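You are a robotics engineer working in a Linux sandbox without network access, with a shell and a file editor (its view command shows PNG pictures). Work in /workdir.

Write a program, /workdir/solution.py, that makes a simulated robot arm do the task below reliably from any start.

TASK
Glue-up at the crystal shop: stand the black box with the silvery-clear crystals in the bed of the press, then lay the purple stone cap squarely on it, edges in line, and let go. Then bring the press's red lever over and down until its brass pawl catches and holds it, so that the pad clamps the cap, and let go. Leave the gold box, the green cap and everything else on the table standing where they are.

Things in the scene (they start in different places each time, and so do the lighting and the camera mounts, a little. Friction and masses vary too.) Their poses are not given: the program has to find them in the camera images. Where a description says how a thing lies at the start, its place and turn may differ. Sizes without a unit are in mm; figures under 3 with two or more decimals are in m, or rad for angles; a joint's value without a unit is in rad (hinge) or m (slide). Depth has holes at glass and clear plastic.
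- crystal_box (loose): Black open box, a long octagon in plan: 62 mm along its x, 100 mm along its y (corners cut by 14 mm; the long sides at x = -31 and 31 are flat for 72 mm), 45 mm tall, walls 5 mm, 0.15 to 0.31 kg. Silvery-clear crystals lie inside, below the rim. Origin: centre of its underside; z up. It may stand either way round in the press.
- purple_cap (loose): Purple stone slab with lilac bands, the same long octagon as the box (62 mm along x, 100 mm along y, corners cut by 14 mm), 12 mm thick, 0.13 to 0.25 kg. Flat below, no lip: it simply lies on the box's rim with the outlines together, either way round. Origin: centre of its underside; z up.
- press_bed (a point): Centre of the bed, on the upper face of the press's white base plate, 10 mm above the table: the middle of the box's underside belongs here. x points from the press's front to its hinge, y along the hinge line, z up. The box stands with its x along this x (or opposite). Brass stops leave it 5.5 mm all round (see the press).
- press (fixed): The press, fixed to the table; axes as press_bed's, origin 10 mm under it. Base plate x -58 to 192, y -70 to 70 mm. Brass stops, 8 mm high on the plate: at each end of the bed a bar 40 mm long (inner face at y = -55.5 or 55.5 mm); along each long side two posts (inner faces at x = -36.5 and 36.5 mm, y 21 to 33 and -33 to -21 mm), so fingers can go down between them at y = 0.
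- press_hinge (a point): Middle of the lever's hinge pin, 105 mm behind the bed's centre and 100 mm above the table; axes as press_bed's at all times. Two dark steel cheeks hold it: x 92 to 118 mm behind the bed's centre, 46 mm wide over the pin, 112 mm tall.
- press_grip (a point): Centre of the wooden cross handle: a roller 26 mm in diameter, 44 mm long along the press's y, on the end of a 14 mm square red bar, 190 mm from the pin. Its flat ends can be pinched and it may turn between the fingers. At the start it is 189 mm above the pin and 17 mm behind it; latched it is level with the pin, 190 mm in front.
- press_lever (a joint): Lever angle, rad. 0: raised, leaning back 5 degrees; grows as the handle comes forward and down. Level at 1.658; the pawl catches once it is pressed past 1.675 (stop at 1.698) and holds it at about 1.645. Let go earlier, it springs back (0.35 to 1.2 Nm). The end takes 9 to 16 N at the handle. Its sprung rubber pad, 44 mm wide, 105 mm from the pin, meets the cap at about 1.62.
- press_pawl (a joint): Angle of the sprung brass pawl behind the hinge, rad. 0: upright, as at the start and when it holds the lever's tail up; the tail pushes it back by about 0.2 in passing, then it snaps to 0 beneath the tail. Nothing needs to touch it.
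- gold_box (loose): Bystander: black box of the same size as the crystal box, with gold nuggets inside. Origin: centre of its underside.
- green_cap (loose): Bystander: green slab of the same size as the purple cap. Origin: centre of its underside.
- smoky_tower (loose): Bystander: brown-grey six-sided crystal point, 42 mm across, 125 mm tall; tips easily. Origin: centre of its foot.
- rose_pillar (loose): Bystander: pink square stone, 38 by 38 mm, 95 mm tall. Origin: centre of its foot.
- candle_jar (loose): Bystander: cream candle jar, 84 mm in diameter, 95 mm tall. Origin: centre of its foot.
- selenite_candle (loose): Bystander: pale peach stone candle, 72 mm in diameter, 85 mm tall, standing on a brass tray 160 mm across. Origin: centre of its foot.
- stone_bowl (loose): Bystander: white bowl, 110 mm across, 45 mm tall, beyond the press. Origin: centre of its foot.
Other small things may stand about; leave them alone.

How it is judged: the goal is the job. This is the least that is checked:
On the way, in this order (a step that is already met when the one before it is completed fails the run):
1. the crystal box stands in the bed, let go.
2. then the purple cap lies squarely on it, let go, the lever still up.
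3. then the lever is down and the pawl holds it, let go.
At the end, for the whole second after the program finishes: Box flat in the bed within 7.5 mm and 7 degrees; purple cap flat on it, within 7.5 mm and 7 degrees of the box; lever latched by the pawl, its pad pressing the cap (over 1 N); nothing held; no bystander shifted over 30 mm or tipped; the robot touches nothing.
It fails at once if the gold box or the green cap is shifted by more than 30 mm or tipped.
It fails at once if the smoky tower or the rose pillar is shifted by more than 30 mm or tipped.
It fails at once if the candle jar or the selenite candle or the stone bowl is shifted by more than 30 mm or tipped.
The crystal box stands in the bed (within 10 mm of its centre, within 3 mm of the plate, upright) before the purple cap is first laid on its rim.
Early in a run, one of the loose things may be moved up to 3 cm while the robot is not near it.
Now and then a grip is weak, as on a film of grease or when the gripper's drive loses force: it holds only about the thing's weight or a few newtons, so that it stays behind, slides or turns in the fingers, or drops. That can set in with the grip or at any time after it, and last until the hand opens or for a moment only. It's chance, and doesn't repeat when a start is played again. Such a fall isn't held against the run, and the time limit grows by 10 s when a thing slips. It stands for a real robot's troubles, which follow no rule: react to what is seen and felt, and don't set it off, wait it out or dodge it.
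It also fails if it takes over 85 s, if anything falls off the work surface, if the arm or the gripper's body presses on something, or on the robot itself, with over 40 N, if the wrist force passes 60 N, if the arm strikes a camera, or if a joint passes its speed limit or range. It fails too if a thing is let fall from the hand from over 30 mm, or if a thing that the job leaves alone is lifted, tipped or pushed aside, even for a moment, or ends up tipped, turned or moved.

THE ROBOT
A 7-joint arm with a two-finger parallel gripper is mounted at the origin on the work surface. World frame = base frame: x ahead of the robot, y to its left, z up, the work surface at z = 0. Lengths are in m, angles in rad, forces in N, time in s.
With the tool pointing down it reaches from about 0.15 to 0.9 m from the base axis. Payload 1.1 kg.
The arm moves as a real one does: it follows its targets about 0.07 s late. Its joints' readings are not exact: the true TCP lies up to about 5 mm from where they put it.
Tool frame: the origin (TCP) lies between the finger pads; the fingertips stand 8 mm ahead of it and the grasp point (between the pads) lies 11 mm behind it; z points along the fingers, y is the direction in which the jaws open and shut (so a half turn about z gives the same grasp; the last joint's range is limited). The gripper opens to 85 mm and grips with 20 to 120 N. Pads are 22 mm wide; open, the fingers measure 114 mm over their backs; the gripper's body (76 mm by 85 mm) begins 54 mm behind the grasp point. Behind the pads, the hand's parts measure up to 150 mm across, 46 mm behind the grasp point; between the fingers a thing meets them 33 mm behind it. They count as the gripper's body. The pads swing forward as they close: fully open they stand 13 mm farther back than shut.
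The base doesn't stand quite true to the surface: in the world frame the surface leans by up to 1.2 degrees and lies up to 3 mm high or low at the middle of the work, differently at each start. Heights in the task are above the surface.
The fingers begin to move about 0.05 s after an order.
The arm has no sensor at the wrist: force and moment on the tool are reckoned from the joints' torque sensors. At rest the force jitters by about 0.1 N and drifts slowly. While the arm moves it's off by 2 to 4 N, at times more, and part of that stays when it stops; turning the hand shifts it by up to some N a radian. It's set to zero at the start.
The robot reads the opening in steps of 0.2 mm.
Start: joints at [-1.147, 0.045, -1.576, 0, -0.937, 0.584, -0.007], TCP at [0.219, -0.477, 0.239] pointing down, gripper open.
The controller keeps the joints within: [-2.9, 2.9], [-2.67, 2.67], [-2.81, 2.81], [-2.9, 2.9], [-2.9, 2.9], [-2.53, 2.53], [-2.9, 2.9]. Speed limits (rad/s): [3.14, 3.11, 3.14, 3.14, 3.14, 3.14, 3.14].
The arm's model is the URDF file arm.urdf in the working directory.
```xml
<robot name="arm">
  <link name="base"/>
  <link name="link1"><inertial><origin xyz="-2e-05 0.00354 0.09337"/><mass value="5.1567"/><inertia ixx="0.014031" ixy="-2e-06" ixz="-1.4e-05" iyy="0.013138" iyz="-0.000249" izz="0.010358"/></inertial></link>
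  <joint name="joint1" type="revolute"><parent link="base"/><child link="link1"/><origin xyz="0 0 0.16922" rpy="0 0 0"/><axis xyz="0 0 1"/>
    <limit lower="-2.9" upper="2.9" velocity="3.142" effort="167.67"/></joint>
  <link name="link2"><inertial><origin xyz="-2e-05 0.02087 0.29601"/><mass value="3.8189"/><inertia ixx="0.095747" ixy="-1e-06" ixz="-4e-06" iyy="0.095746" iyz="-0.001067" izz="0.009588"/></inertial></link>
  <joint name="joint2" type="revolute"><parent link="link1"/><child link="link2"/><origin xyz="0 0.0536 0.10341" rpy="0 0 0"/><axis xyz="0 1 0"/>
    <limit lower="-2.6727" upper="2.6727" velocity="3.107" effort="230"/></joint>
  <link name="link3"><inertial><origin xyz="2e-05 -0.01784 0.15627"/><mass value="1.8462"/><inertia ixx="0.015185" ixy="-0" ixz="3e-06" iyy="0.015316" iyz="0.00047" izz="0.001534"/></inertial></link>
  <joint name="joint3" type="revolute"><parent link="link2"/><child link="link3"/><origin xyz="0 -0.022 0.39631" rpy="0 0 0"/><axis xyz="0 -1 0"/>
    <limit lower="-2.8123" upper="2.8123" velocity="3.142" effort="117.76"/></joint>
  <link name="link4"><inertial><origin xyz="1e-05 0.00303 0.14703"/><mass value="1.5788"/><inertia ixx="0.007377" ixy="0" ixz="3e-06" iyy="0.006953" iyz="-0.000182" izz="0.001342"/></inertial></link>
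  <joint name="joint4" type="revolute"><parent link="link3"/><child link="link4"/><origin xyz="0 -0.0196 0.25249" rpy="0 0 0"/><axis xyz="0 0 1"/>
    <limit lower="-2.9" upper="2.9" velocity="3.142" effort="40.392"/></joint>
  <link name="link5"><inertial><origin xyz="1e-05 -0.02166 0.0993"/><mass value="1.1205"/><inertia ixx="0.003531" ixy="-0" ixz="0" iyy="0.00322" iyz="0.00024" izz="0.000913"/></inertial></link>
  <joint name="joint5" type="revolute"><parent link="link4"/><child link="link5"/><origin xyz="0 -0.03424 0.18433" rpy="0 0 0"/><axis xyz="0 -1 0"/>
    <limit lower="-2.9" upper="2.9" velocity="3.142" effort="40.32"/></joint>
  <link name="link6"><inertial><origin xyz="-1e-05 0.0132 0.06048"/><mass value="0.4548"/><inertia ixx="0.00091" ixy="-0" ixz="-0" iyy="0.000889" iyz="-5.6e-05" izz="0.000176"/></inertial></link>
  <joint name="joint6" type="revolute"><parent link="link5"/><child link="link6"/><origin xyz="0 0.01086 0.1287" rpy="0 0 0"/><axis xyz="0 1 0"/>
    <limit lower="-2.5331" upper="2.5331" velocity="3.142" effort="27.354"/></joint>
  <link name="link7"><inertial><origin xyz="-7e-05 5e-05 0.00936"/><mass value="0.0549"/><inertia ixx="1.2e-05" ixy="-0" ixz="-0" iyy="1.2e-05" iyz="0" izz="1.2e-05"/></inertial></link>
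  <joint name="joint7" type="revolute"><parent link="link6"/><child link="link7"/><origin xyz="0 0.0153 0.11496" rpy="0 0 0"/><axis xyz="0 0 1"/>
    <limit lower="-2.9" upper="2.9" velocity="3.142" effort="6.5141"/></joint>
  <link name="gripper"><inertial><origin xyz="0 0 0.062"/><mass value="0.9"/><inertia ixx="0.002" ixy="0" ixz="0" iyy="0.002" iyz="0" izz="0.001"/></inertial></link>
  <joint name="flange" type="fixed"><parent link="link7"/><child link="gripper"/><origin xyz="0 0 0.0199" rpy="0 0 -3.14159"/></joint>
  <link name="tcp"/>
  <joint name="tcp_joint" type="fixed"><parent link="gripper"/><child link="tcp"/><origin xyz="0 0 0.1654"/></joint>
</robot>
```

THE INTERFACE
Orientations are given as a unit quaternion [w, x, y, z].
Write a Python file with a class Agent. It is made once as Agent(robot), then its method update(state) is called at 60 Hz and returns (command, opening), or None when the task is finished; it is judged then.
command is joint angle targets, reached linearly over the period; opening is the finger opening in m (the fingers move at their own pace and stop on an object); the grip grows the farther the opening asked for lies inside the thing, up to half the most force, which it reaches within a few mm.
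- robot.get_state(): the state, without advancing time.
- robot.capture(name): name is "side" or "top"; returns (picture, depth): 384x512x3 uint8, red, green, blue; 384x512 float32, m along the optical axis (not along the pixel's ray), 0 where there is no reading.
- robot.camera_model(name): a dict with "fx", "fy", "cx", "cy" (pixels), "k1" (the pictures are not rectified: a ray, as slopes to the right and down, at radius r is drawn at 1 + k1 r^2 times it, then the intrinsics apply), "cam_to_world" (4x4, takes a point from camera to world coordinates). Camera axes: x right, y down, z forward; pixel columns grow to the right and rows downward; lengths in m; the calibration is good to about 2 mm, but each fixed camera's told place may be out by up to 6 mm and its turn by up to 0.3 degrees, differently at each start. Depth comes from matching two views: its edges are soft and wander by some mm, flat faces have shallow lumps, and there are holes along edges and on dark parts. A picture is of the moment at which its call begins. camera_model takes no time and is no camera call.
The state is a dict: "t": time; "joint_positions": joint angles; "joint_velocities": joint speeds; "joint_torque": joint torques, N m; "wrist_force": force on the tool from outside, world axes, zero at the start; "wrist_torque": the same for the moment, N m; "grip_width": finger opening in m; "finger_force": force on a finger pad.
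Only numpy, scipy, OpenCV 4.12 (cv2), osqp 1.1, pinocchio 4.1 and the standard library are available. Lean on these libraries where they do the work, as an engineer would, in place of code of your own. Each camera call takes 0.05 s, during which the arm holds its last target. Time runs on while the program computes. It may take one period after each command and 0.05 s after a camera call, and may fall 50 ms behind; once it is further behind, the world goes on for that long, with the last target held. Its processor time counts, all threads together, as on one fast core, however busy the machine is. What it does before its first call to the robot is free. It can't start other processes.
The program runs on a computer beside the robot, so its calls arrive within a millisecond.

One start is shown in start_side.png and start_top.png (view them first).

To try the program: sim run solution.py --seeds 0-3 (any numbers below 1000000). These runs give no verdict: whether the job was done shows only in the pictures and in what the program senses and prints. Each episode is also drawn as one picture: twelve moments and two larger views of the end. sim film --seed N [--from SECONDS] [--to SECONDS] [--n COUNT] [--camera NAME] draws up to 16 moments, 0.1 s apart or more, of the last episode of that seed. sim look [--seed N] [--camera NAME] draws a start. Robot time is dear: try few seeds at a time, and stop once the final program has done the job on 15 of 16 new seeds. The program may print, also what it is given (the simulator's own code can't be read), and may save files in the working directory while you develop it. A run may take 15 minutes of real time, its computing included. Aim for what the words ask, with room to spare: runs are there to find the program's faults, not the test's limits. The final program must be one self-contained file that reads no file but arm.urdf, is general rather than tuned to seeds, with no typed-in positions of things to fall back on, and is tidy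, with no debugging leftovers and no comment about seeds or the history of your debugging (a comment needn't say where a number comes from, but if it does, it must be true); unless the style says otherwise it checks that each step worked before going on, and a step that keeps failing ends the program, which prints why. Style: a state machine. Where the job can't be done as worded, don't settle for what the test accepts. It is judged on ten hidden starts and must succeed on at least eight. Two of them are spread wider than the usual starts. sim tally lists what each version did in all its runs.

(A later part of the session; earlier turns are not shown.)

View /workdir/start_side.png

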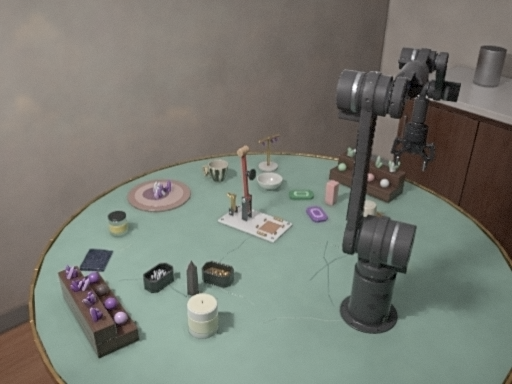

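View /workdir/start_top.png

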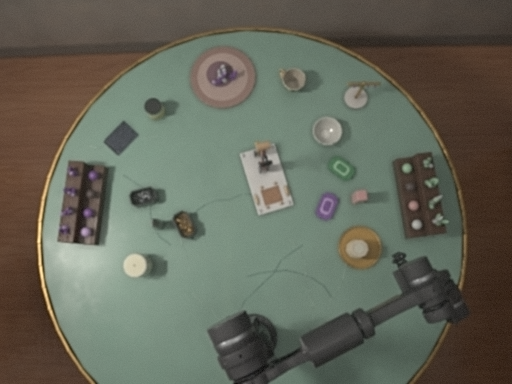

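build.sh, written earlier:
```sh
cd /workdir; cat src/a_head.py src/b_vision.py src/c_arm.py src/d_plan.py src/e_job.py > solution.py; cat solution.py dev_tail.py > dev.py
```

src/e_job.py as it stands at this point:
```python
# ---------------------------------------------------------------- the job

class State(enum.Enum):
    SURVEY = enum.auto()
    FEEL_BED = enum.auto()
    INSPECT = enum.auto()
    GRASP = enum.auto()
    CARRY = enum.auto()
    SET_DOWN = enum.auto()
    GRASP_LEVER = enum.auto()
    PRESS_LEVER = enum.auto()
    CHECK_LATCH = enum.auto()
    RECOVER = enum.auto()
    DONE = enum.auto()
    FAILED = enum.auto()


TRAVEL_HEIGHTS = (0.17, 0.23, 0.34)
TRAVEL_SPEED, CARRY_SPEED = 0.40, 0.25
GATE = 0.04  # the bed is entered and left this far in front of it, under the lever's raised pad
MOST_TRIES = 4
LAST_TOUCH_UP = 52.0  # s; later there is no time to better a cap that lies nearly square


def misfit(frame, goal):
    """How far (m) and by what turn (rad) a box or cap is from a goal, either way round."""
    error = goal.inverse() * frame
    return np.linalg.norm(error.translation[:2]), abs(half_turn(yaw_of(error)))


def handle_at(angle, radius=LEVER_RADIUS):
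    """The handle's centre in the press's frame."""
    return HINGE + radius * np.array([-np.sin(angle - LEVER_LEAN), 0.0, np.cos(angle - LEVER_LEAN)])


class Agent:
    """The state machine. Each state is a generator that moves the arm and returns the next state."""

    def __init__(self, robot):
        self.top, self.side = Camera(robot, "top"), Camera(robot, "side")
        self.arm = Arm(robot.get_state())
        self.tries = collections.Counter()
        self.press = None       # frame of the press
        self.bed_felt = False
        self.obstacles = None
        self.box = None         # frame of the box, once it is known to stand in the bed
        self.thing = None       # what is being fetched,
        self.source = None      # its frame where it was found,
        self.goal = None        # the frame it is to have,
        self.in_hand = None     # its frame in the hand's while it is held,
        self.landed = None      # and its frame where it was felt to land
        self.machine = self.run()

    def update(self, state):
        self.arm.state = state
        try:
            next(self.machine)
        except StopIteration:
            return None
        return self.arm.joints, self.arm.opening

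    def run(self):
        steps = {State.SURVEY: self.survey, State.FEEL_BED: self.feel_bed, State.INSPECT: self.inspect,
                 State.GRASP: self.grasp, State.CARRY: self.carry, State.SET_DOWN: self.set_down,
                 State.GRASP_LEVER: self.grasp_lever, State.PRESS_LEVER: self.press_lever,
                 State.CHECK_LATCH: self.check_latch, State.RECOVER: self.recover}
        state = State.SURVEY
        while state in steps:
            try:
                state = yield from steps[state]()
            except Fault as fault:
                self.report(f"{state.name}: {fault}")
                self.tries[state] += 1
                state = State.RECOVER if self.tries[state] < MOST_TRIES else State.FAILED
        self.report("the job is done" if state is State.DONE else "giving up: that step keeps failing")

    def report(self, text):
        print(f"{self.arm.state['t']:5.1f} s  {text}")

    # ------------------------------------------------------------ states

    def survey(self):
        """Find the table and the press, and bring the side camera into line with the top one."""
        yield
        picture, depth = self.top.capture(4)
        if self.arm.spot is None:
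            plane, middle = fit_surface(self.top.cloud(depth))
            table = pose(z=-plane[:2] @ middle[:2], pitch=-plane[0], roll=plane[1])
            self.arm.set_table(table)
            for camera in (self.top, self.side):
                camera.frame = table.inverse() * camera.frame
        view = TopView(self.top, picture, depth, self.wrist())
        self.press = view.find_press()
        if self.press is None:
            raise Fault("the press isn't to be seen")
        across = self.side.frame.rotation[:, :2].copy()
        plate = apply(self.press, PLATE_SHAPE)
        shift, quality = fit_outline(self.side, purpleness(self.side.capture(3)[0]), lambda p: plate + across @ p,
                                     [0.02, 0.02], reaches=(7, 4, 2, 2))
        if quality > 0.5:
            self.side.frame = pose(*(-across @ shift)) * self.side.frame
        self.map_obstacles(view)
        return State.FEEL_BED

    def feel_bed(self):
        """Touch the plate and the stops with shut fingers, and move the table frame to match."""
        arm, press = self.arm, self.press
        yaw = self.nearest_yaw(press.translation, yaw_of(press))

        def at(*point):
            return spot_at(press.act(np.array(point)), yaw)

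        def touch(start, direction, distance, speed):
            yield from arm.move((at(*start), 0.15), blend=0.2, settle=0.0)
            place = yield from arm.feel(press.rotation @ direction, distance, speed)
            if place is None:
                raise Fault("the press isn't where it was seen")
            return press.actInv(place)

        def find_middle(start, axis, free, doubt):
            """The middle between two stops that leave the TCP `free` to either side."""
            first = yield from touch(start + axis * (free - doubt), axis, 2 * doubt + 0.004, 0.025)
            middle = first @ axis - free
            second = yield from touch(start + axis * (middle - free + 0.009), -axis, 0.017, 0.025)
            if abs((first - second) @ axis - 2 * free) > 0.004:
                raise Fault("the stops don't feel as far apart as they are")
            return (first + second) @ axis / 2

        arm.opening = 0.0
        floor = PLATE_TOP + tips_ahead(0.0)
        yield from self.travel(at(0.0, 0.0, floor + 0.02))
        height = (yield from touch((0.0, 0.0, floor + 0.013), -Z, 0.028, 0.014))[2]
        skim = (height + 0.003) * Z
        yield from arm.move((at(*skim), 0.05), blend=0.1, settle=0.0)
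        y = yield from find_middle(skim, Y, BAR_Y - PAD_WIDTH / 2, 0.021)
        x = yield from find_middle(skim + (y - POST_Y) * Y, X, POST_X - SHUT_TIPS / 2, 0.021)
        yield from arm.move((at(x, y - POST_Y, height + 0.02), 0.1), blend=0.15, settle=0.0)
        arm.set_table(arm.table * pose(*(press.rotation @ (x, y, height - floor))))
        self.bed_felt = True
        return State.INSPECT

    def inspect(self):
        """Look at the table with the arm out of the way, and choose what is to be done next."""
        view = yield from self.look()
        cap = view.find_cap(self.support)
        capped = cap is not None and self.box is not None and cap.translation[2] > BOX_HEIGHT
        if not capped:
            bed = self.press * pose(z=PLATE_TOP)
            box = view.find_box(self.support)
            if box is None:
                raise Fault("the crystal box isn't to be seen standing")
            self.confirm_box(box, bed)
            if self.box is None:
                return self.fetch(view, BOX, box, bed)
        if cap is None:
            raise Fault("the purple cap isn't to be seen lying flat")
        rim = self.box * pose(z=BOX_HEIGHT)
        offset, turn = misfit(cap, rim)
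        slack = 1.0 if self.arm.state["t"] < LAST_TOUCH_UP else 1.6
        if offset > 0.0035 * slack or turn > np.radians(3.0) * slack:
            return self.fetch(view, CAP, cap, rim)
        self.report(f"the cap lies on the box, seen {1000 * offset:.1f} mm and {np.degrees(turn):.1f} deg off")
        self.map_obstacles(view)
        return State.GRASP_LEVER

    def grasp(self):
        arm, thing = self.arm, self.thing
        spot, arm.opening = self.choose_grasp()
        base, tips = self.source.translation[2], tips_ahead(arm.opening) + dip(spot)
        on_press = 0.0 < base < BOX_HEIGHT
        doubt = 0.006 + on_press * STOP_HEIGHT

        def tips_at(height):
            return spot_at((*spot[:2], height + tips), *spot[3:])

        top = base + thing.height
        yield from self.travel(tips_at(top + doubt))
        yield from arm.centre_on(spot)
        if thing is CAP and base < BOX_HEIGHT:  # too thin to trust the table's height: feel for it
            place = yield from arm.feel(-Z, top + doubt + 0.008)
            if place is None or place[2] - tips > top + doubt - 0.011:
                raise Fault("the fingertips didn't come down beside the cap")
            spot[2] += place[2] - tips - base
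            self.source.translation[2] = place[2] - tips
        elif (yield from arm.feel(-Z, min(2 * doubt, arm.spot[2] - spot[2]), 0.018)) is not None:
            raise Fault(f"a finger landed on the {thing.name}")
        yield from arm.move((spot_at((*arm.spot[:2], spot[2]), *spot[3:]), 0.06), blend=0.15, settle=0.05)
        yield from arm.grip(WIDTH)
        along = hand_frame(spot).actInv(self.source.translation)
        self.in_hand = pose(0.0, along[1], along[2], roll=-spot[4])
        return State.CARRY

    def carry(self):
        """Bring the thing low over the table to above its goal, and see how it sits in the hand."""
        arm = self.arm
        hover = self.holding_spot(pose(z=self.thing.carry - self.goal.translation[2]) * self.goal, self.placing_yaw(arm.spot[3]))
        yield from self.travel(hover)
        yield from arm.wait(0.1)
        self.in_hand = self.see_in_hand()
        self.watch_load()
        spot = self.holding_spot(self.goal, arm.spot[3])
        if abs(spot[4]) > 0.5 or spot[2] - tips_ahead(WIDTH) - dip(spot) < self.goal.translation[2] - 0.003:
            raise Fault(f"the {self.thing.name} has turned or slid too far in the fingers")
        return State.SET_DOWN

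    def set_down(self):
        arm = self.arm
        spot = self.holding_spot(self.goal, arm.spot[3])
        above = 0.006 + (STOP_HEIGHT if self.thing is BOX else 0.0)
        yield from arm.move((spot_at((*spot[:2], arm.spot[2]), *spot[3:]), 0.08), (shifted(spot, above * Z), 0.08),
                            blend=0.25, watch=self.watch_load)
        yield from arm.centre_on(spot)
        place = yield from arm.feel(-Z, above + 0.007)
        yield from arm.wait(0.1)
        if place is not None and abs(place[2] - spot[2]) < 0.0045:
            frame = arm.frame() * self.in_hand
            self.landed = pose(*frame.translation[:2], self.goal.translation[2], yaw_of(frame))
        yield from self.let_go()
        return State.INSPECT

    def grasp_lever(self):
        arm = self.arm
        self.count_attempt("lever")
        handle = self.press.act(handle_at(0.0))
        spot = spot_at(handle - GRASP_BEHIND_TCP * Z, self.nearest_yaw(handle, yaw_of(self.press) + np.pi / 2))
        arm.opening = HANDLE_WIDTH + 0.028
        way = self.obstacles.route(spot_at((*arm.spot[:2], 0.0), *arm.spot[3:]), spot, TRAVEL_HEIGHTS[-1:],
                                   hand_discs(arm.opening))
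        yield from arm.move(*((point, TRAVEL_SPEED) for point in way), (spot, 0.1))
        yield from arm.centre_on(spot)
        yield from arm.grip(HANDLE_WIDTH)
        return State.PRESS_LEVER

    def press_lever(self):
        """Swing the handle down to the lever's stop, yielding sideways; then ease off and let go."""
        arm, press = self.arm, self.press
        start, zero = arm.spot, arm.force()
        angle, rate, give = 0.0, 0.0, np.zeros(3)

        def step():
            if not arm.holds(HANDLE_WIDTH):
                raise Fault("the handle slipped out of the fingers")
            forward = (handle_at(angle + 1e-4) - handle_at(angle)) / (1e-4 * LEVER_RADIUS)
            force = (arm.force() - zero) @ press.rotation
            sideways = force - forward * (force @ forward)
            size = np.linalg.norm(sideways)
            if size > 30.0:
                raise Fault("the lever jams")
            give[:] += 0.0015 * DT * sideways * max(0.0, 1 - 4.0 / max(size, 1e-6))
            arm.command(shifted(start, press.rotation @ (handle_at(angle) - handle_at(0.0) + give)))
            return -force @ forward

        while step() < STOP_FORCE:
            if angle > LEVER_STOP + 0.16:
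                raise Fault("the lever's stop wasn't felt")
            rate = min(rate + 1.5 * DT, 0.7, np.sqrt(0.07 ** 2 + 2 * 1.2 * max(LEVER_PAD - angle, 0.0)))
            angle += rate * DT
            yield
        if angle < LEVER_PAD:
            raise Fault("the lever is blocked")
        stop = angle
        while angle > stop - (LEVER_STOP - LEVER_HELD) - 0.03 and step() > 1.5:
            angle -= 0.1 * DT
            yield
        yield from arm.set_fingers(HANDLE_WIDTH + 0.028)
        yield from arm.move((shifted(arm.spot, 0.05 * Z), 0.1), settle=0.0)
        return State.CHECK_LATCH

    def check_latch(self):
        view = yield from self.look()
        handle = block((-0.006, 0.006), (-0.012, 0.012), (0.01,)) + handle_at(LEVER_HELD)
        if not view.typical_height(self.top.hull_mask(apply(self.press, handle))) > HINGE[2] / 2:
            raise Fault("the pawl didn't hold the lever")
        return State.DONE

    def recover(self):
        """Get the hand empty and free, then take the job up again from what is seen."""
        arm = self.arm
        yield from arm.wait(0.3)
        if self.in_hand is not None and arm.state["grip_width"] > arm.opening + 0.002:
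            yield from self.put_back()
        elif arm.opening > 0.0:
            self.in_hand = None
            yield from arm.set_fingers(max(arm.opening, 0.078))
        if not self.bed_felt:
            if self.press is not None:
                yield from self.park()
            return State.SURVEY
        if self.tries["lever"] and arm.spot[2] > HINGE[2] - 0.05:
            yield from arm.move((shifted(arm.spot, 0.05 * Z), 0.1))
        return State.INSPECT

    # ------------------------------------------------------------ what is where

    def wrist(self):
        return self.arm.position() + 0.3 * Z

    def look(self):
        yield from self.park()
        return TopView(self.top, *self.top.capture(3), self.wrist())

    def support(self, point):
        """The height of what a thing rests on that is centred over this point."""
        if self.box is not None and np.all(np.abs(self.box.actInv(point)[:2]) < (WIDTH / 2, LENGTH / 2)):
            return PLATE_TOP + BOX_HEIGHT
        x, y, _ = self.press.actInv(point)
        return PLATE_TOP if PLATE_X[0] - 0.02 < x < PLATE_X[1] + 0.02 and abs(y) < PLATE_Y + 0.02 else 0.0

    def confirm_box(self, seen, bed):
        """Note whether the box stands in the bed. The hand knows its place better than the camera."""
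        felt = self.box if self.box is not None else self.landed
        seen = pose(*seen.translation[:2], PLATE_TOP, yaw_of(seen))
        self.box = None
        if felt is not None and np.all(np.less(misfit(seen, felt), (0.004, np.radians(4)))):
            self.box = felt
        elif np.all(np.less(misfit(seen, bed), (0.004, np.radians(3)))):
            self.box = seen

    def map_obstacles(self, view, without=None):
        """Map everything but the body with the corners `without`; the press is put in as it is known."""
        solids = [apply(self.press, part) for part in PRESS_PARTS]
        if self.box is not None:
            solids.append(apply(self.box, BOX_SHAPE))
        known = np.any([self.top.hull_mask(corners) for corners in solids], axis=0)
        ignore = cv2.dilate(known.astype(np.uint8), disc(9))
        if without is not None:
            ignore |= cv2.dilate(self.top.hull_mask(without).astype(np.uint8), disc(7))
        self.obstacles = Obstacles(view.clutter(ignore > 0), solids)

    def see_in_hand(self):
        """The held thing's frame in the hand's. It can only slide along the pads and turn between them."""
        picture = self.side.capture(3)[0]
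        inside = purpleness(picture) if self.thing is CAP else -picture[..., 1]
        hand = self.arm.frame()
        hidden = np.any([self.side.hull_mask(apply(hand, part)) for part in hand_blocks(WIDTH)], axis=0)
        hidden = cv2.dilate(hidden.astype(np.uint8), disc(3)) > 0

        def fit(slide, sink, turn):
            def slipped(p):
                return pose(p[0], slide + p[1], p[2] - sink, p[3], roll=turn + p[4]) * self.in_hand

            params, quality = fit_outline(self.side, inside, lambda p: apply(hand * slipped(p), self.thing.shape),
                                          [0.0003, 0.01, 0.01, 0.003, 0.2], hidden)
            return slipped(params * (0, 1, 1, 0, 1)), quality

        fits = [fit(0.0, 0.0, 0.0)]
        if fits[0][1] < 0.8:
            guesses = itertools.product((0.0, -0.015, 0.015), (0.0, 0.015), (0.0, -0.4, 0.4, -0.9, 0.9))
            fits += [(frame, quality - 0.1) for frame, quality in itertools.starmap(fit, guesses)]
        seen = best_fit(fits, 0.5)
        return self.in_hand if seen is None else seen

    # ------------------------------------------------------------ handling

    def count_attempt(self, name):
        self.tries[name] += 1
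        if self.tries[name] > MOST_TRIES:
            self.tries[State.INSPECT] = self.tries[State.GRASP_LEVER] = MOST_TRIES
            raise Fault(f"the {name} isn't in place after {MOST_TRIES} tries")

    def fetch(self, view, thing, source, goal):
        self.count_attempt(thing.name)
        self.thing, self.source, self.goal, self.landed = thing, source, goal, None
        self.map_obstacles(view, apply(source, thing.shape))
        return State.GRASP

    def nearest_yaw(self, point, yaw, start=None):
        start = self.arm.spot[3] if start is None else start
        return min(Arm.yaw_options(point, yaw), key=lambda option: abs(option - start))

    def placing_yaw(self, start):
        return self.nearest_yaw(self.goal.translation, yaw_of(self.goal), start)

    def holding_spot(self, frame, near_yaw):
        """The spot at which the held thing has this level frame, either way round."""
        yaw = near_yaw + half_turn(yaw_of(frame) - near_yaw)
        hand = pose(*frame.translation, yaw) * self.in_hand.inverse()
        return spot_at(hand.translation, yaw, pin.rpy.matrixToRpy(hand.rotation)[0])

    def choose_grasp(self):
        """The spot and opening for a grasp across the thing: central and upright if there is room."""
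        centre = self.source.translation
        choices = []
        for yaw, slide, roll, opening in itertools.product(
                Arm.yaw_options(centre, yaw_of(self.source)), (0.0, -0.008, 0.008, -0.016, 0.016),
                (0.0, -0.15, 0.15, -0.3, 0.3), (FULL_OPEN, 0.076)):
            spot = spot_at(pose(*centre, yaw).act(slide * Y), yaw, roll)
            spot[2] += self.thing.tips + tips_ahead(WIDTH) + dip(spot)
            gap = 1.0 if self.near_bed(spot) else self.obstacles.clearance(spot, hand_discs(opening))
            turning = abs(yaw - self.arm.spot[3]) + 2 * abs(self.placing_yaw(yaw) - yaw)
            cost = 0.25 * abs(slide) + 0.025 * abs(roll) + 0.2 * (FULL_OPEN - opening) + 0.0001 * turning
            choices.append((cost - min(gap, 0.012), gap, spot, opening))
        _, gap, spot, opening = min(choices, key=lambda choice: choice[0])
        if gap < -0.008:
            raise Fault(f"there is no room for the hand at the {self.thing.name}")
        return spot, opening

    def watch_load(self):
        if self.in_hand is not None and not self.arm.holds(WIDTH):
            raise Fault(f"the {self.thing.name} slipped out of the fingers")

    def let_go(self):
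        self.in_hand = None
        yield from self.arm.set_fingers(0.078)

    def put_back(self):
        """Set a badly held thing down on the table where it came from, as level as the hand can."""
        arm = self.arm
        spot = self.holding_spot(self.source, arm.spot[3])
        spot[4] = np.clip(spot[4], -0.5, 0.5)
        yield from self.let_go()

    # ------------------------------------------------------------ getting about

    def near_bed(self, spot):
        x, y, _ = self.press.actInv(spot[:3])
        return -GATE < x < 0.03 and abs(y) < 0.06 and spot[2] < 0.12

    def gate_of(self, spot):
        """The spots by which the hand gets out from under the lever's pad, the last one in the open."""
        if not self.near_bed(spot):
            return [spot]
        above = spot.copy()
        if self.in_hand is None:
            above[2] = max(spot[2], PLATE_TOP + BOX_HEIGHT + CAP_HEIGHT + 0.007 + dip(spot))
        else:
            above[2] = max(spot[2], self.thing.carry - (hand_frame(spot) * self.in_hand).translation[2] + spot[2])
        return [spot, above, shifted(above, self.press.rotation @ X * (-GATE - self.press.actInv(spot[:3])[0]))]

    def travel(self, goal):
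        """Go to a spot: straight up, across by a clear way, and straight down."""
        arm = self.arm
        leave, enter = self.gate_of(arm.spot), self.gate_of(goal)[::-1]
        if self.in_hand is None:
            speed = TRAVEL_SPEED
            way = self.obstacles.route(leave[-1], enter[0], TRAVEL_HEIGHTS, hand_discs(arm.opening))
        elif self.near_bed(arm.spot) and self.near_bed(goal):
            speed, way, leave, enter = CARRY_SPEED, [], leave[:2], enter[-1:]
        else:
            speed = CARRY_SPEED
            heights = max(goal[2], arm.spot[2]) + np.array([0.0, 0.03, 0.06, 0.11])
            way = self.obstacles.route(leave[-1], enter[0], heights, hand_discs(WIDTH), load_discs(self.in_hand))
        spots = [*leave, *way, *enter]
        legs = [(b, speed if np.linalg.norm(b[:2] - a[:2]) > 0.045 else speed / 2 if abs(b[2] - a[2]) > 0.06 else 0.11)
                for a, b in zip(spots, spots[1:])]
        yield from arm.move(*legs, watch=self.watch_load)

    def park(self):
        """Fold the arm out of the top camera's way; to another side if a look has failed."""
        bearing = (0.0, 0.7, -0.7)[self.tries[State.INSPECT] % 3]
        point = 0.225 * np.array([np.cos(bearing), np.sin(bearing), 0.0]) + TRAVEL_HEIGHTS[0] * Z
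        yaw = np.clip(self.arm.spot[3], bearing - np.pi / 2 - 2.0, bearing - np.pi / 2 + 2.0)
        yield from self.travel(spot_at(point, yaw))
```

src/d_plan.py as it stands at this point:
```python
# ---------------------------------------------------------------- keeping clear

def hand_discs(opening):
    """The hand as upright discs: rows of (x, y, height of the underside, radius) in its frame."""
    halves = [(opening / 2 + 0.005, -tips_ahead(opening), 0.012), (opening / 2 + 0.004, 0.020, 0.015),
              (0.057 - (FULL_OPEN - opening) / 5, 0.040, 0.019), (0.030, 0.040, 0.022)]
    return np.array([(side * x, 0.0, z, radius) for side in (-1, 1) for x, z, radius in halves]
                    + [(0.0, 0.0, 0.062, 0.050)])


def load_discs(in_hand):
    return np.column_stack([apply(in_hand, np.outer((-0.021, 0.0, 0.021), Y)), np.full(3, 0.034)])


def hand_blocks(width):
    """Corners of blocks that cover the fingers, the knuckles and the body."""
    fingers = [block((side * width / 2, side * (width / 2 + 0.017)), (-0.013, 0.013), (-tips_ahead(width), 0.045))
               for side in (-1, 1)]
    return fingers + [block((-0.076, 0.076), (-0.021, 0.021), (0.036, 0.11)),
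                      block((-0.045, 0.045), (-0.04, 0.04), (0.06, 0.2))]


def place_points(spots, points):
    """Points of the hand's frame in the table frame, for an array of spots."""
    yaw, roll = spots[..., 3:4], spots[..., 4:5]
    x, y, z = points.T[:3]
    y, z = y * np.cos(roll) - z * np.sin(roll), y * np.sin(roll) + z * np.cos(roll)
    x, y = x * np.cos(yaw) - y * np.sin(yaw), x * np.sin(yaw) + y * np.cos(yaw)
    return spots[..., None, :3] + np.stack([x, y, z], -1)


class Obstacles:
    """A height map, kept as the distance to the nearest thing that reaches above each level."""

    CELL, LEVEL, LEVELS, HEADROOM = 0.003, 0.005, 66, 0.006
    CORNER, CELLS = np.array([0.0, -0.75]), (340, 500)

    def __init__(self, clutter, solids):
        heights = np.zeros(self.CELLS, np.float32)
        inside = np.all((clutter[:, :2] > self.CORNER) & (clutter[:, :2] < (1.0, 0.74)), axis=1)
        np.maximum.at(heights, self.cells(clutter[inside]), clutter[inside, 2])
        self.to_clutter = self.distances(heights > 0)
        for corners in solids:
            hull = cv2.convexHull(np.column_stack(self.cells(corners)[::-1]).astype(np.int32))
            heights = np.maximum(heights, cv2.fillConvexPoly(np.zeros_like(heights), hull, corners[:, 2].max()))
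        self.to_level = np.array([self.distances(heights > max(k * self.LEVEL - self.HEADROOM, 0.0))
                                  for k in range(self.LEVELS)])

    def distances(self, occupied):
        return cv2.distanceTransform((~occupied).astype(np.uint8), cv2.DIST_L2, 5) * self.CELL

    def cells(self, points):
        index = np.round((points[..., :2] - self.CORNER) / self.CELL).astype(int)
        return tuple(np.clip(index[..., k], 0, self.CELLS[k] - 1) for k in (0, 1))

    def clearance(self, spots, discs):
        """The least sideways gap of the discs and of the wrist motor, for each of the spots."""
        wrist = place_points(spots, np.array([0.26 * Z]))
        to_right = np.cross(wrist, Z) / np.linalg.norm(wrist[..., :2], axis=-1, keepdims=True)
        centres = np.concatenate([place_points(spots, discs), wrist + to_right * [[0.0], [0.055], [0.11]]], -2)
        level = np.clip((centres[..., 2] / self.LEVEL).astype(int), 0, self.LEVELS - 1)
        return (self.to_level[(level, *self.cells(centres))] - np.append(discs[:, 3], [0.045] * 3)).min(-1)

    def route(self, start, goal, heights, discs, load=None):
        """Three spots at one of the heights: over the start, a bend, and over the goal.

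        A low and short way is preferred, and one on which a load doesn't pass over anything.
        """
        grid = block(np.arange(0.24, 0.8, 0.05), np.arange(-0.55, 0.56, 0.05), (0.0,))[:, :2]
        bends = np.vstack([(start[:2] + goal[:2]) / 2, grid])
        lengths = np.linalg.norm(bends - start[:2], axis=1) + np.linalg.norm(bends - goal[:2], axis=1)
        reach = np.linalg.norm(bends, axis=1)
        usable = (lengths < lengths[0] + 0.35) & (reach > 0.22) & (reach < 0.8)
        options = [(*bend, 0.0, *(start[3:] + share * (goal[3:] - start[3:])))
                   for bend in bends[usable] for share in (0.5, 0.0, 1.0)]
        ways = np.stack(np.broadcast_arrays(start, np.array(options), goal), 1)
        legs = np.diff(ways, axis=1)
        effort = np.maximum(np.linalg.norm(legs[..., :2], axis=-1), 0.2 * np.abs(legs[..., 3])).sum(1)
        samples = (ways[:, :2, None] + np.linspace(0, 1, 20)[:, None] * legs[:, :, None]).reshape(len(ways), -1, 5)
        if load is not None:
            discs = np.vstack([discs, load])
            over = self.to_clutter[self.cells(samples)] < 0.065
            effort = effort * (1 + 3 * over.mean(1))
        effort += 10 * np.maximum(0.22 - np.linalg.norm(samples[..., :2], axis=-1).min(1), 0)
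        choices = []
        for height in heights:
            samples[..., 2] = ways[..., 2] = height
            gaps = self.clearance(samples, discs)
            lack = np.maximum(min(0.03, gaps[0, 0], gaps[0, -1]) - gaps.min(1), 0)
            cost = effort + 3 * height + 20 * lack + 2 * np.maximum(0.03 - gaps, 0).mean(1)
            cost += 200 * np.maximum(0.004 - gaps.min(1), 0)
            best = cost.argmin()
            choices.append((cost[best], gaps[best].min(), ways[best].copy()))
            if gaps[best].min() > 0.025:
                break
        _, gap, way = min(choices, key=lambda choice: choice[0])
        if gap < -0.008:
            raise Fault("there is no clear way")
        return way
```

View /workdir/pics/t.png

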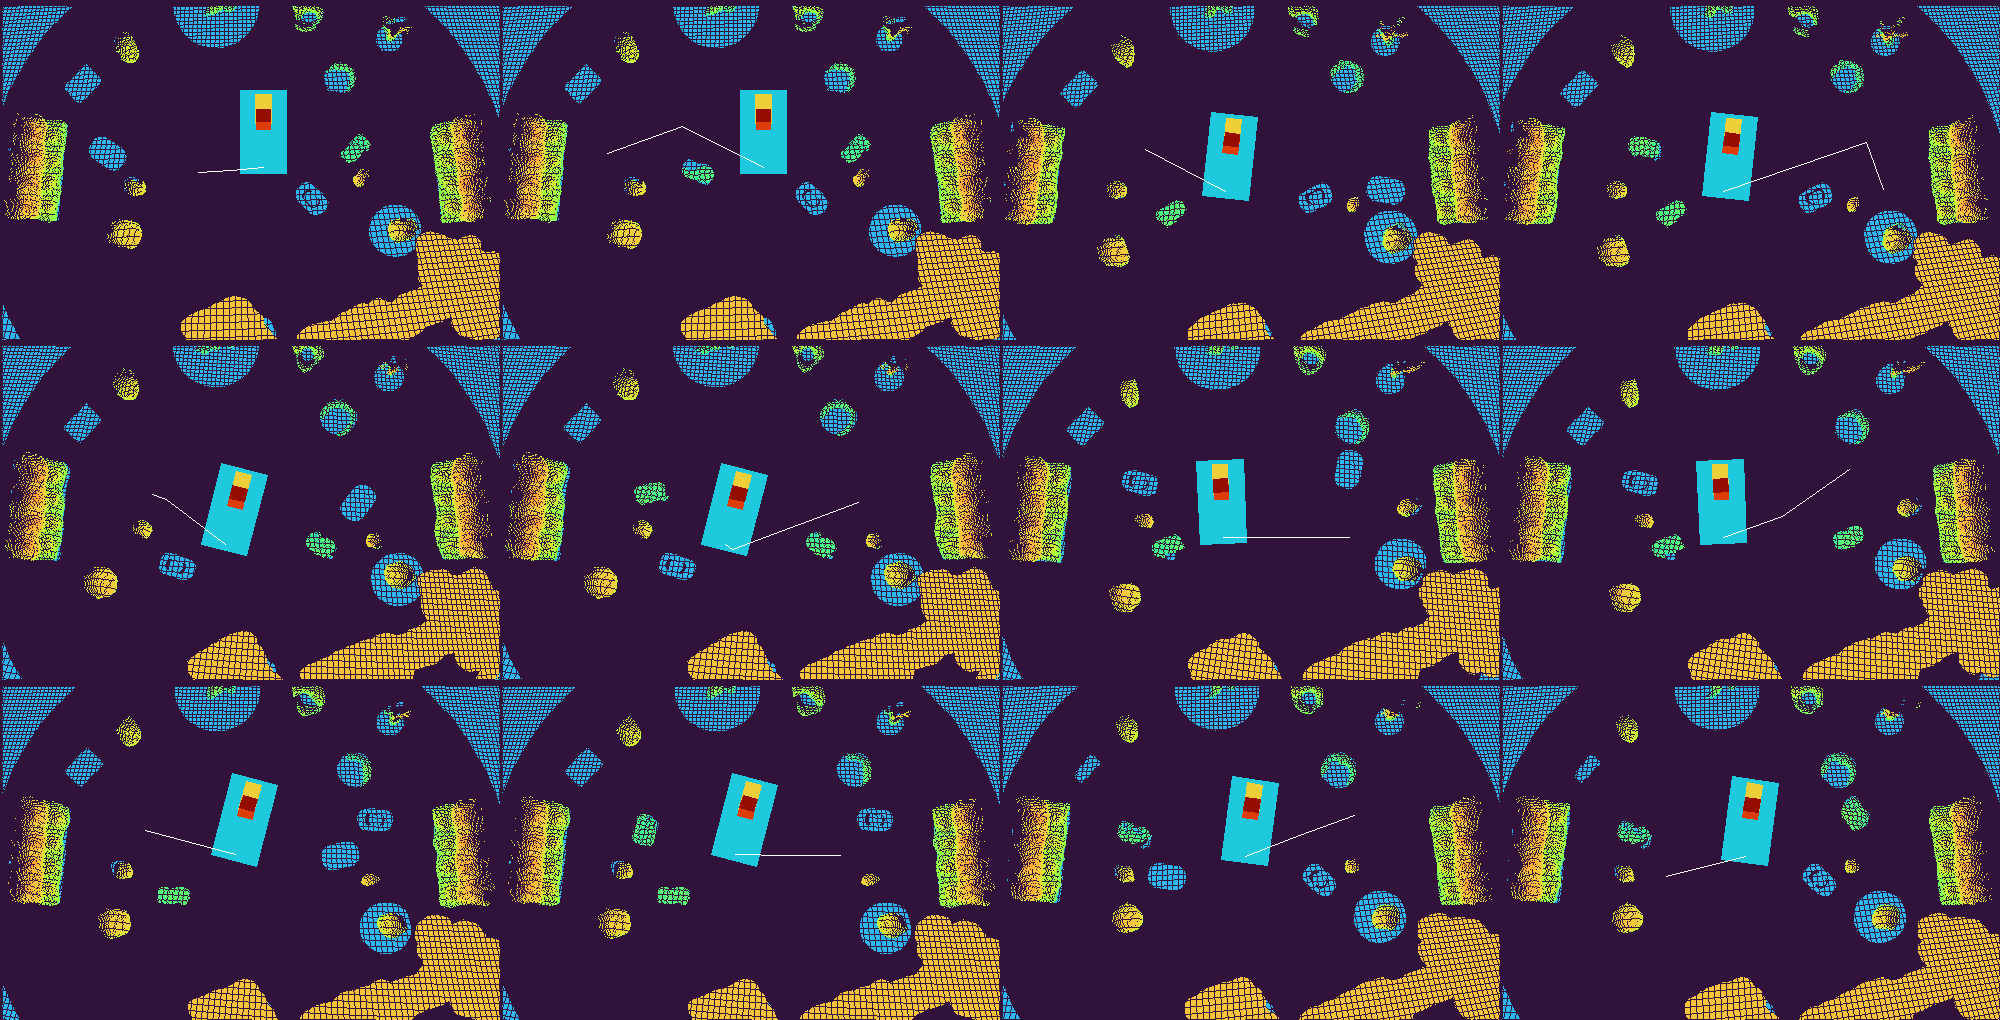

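```bash
cd /workdir; python3 - <<'E'
s=open('src/e_job.py').read()
a=s.index("        spot = self.holding_spot(self.source, arm.spot[3])");b=s.index("    # ------------------------------------------------------------ getting about")
s=s[:a]+'''        spot = self.holding_spot(self.source, self.nearest_yaw(self.source.translation, yaw_of(self.source)))
        spot[4] = np.clip(spot[4], -MOST_LEAN, MOST_LEAN)
        corners = apply(hand_frame(spot) * self.in_hand, self.thing.shape)
        spot[:2] += self.source.translation[:2] - corners[:, :2].mean(0)
        spot[2] += self.source.translation[2] + 0.02 - corners[:, 2].min()
        yield from self.travel(spot)
        if (yield from arm.feel(-Z, spot[2] - self.source.translation[2], 0.018, 10.0)) is None:
            raise Fault(f"the table wasn't felt under the {self.thing.name}")
        yield from self.let_go()

'''+s[b:]
s=s.replace("abs(spot[4]) > 0.5","abs(spot[4]) > MOST_LEAN").replace("MOST_TRIES = 4\n","MOST_LEAN = 0.5  # rad that the hand may lean to bring a turned thing level\nMOST_TRIES = 4\n")
open('src/e_job.py','w').write(s)
s=open('src/d_plan.py').read()
s=s.replace("        self.to_clutter =","        heights = cv2.dilate(heights, disc(3))\n        self.to_clutter =")
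open('src/d_plan.py','w').write(s)
E
sh build.sh; sim run dev.py --seeds 0-1
```

```text
seed 0: ran (27.47 s, 0.57 s of it while the program computed)
  peaks (forces smoothed over 0.04 s; joint_speed as a share of its limit): {'wrist_N': 17.79, 'joint_speed': 0.47}
  printed:
    id 2291
      5.2 s  FEEL_BED: the hand ran into something
     12.2 s  FEEL_BED: the hand ran into something
     19.2 s  FEEL_BED: the hand ran into something
     26.2 s  FEEL_BED: the hand ran into something
     26.2 s  giving up: that step keeps failing
seed 1: ran (27.37 s, 0.67 s of it while the program computed)
  peaks (forces smoothed over 0.04 s; joint_speed as a share of its limit): {'wrist_N': 18.92, 'joint_speed': 0.45}
  printed:
    id 1844
      5.6 s  FEEL_BED: the hand ran into something
     12.4 s  FEEL_BED: the hand ran into something
     19.3 s  FEEL_BED: the hand ran into something
     26.1 s  FEEL_BED: the hand ran into something
     26.1 s  giving up: that step keeps failing
seed 0 drawn, picture: /workdir/pics/film_9_0.png
seed 1 drawn, picture: /workdir/pics/film_9_1.png
2 run
```

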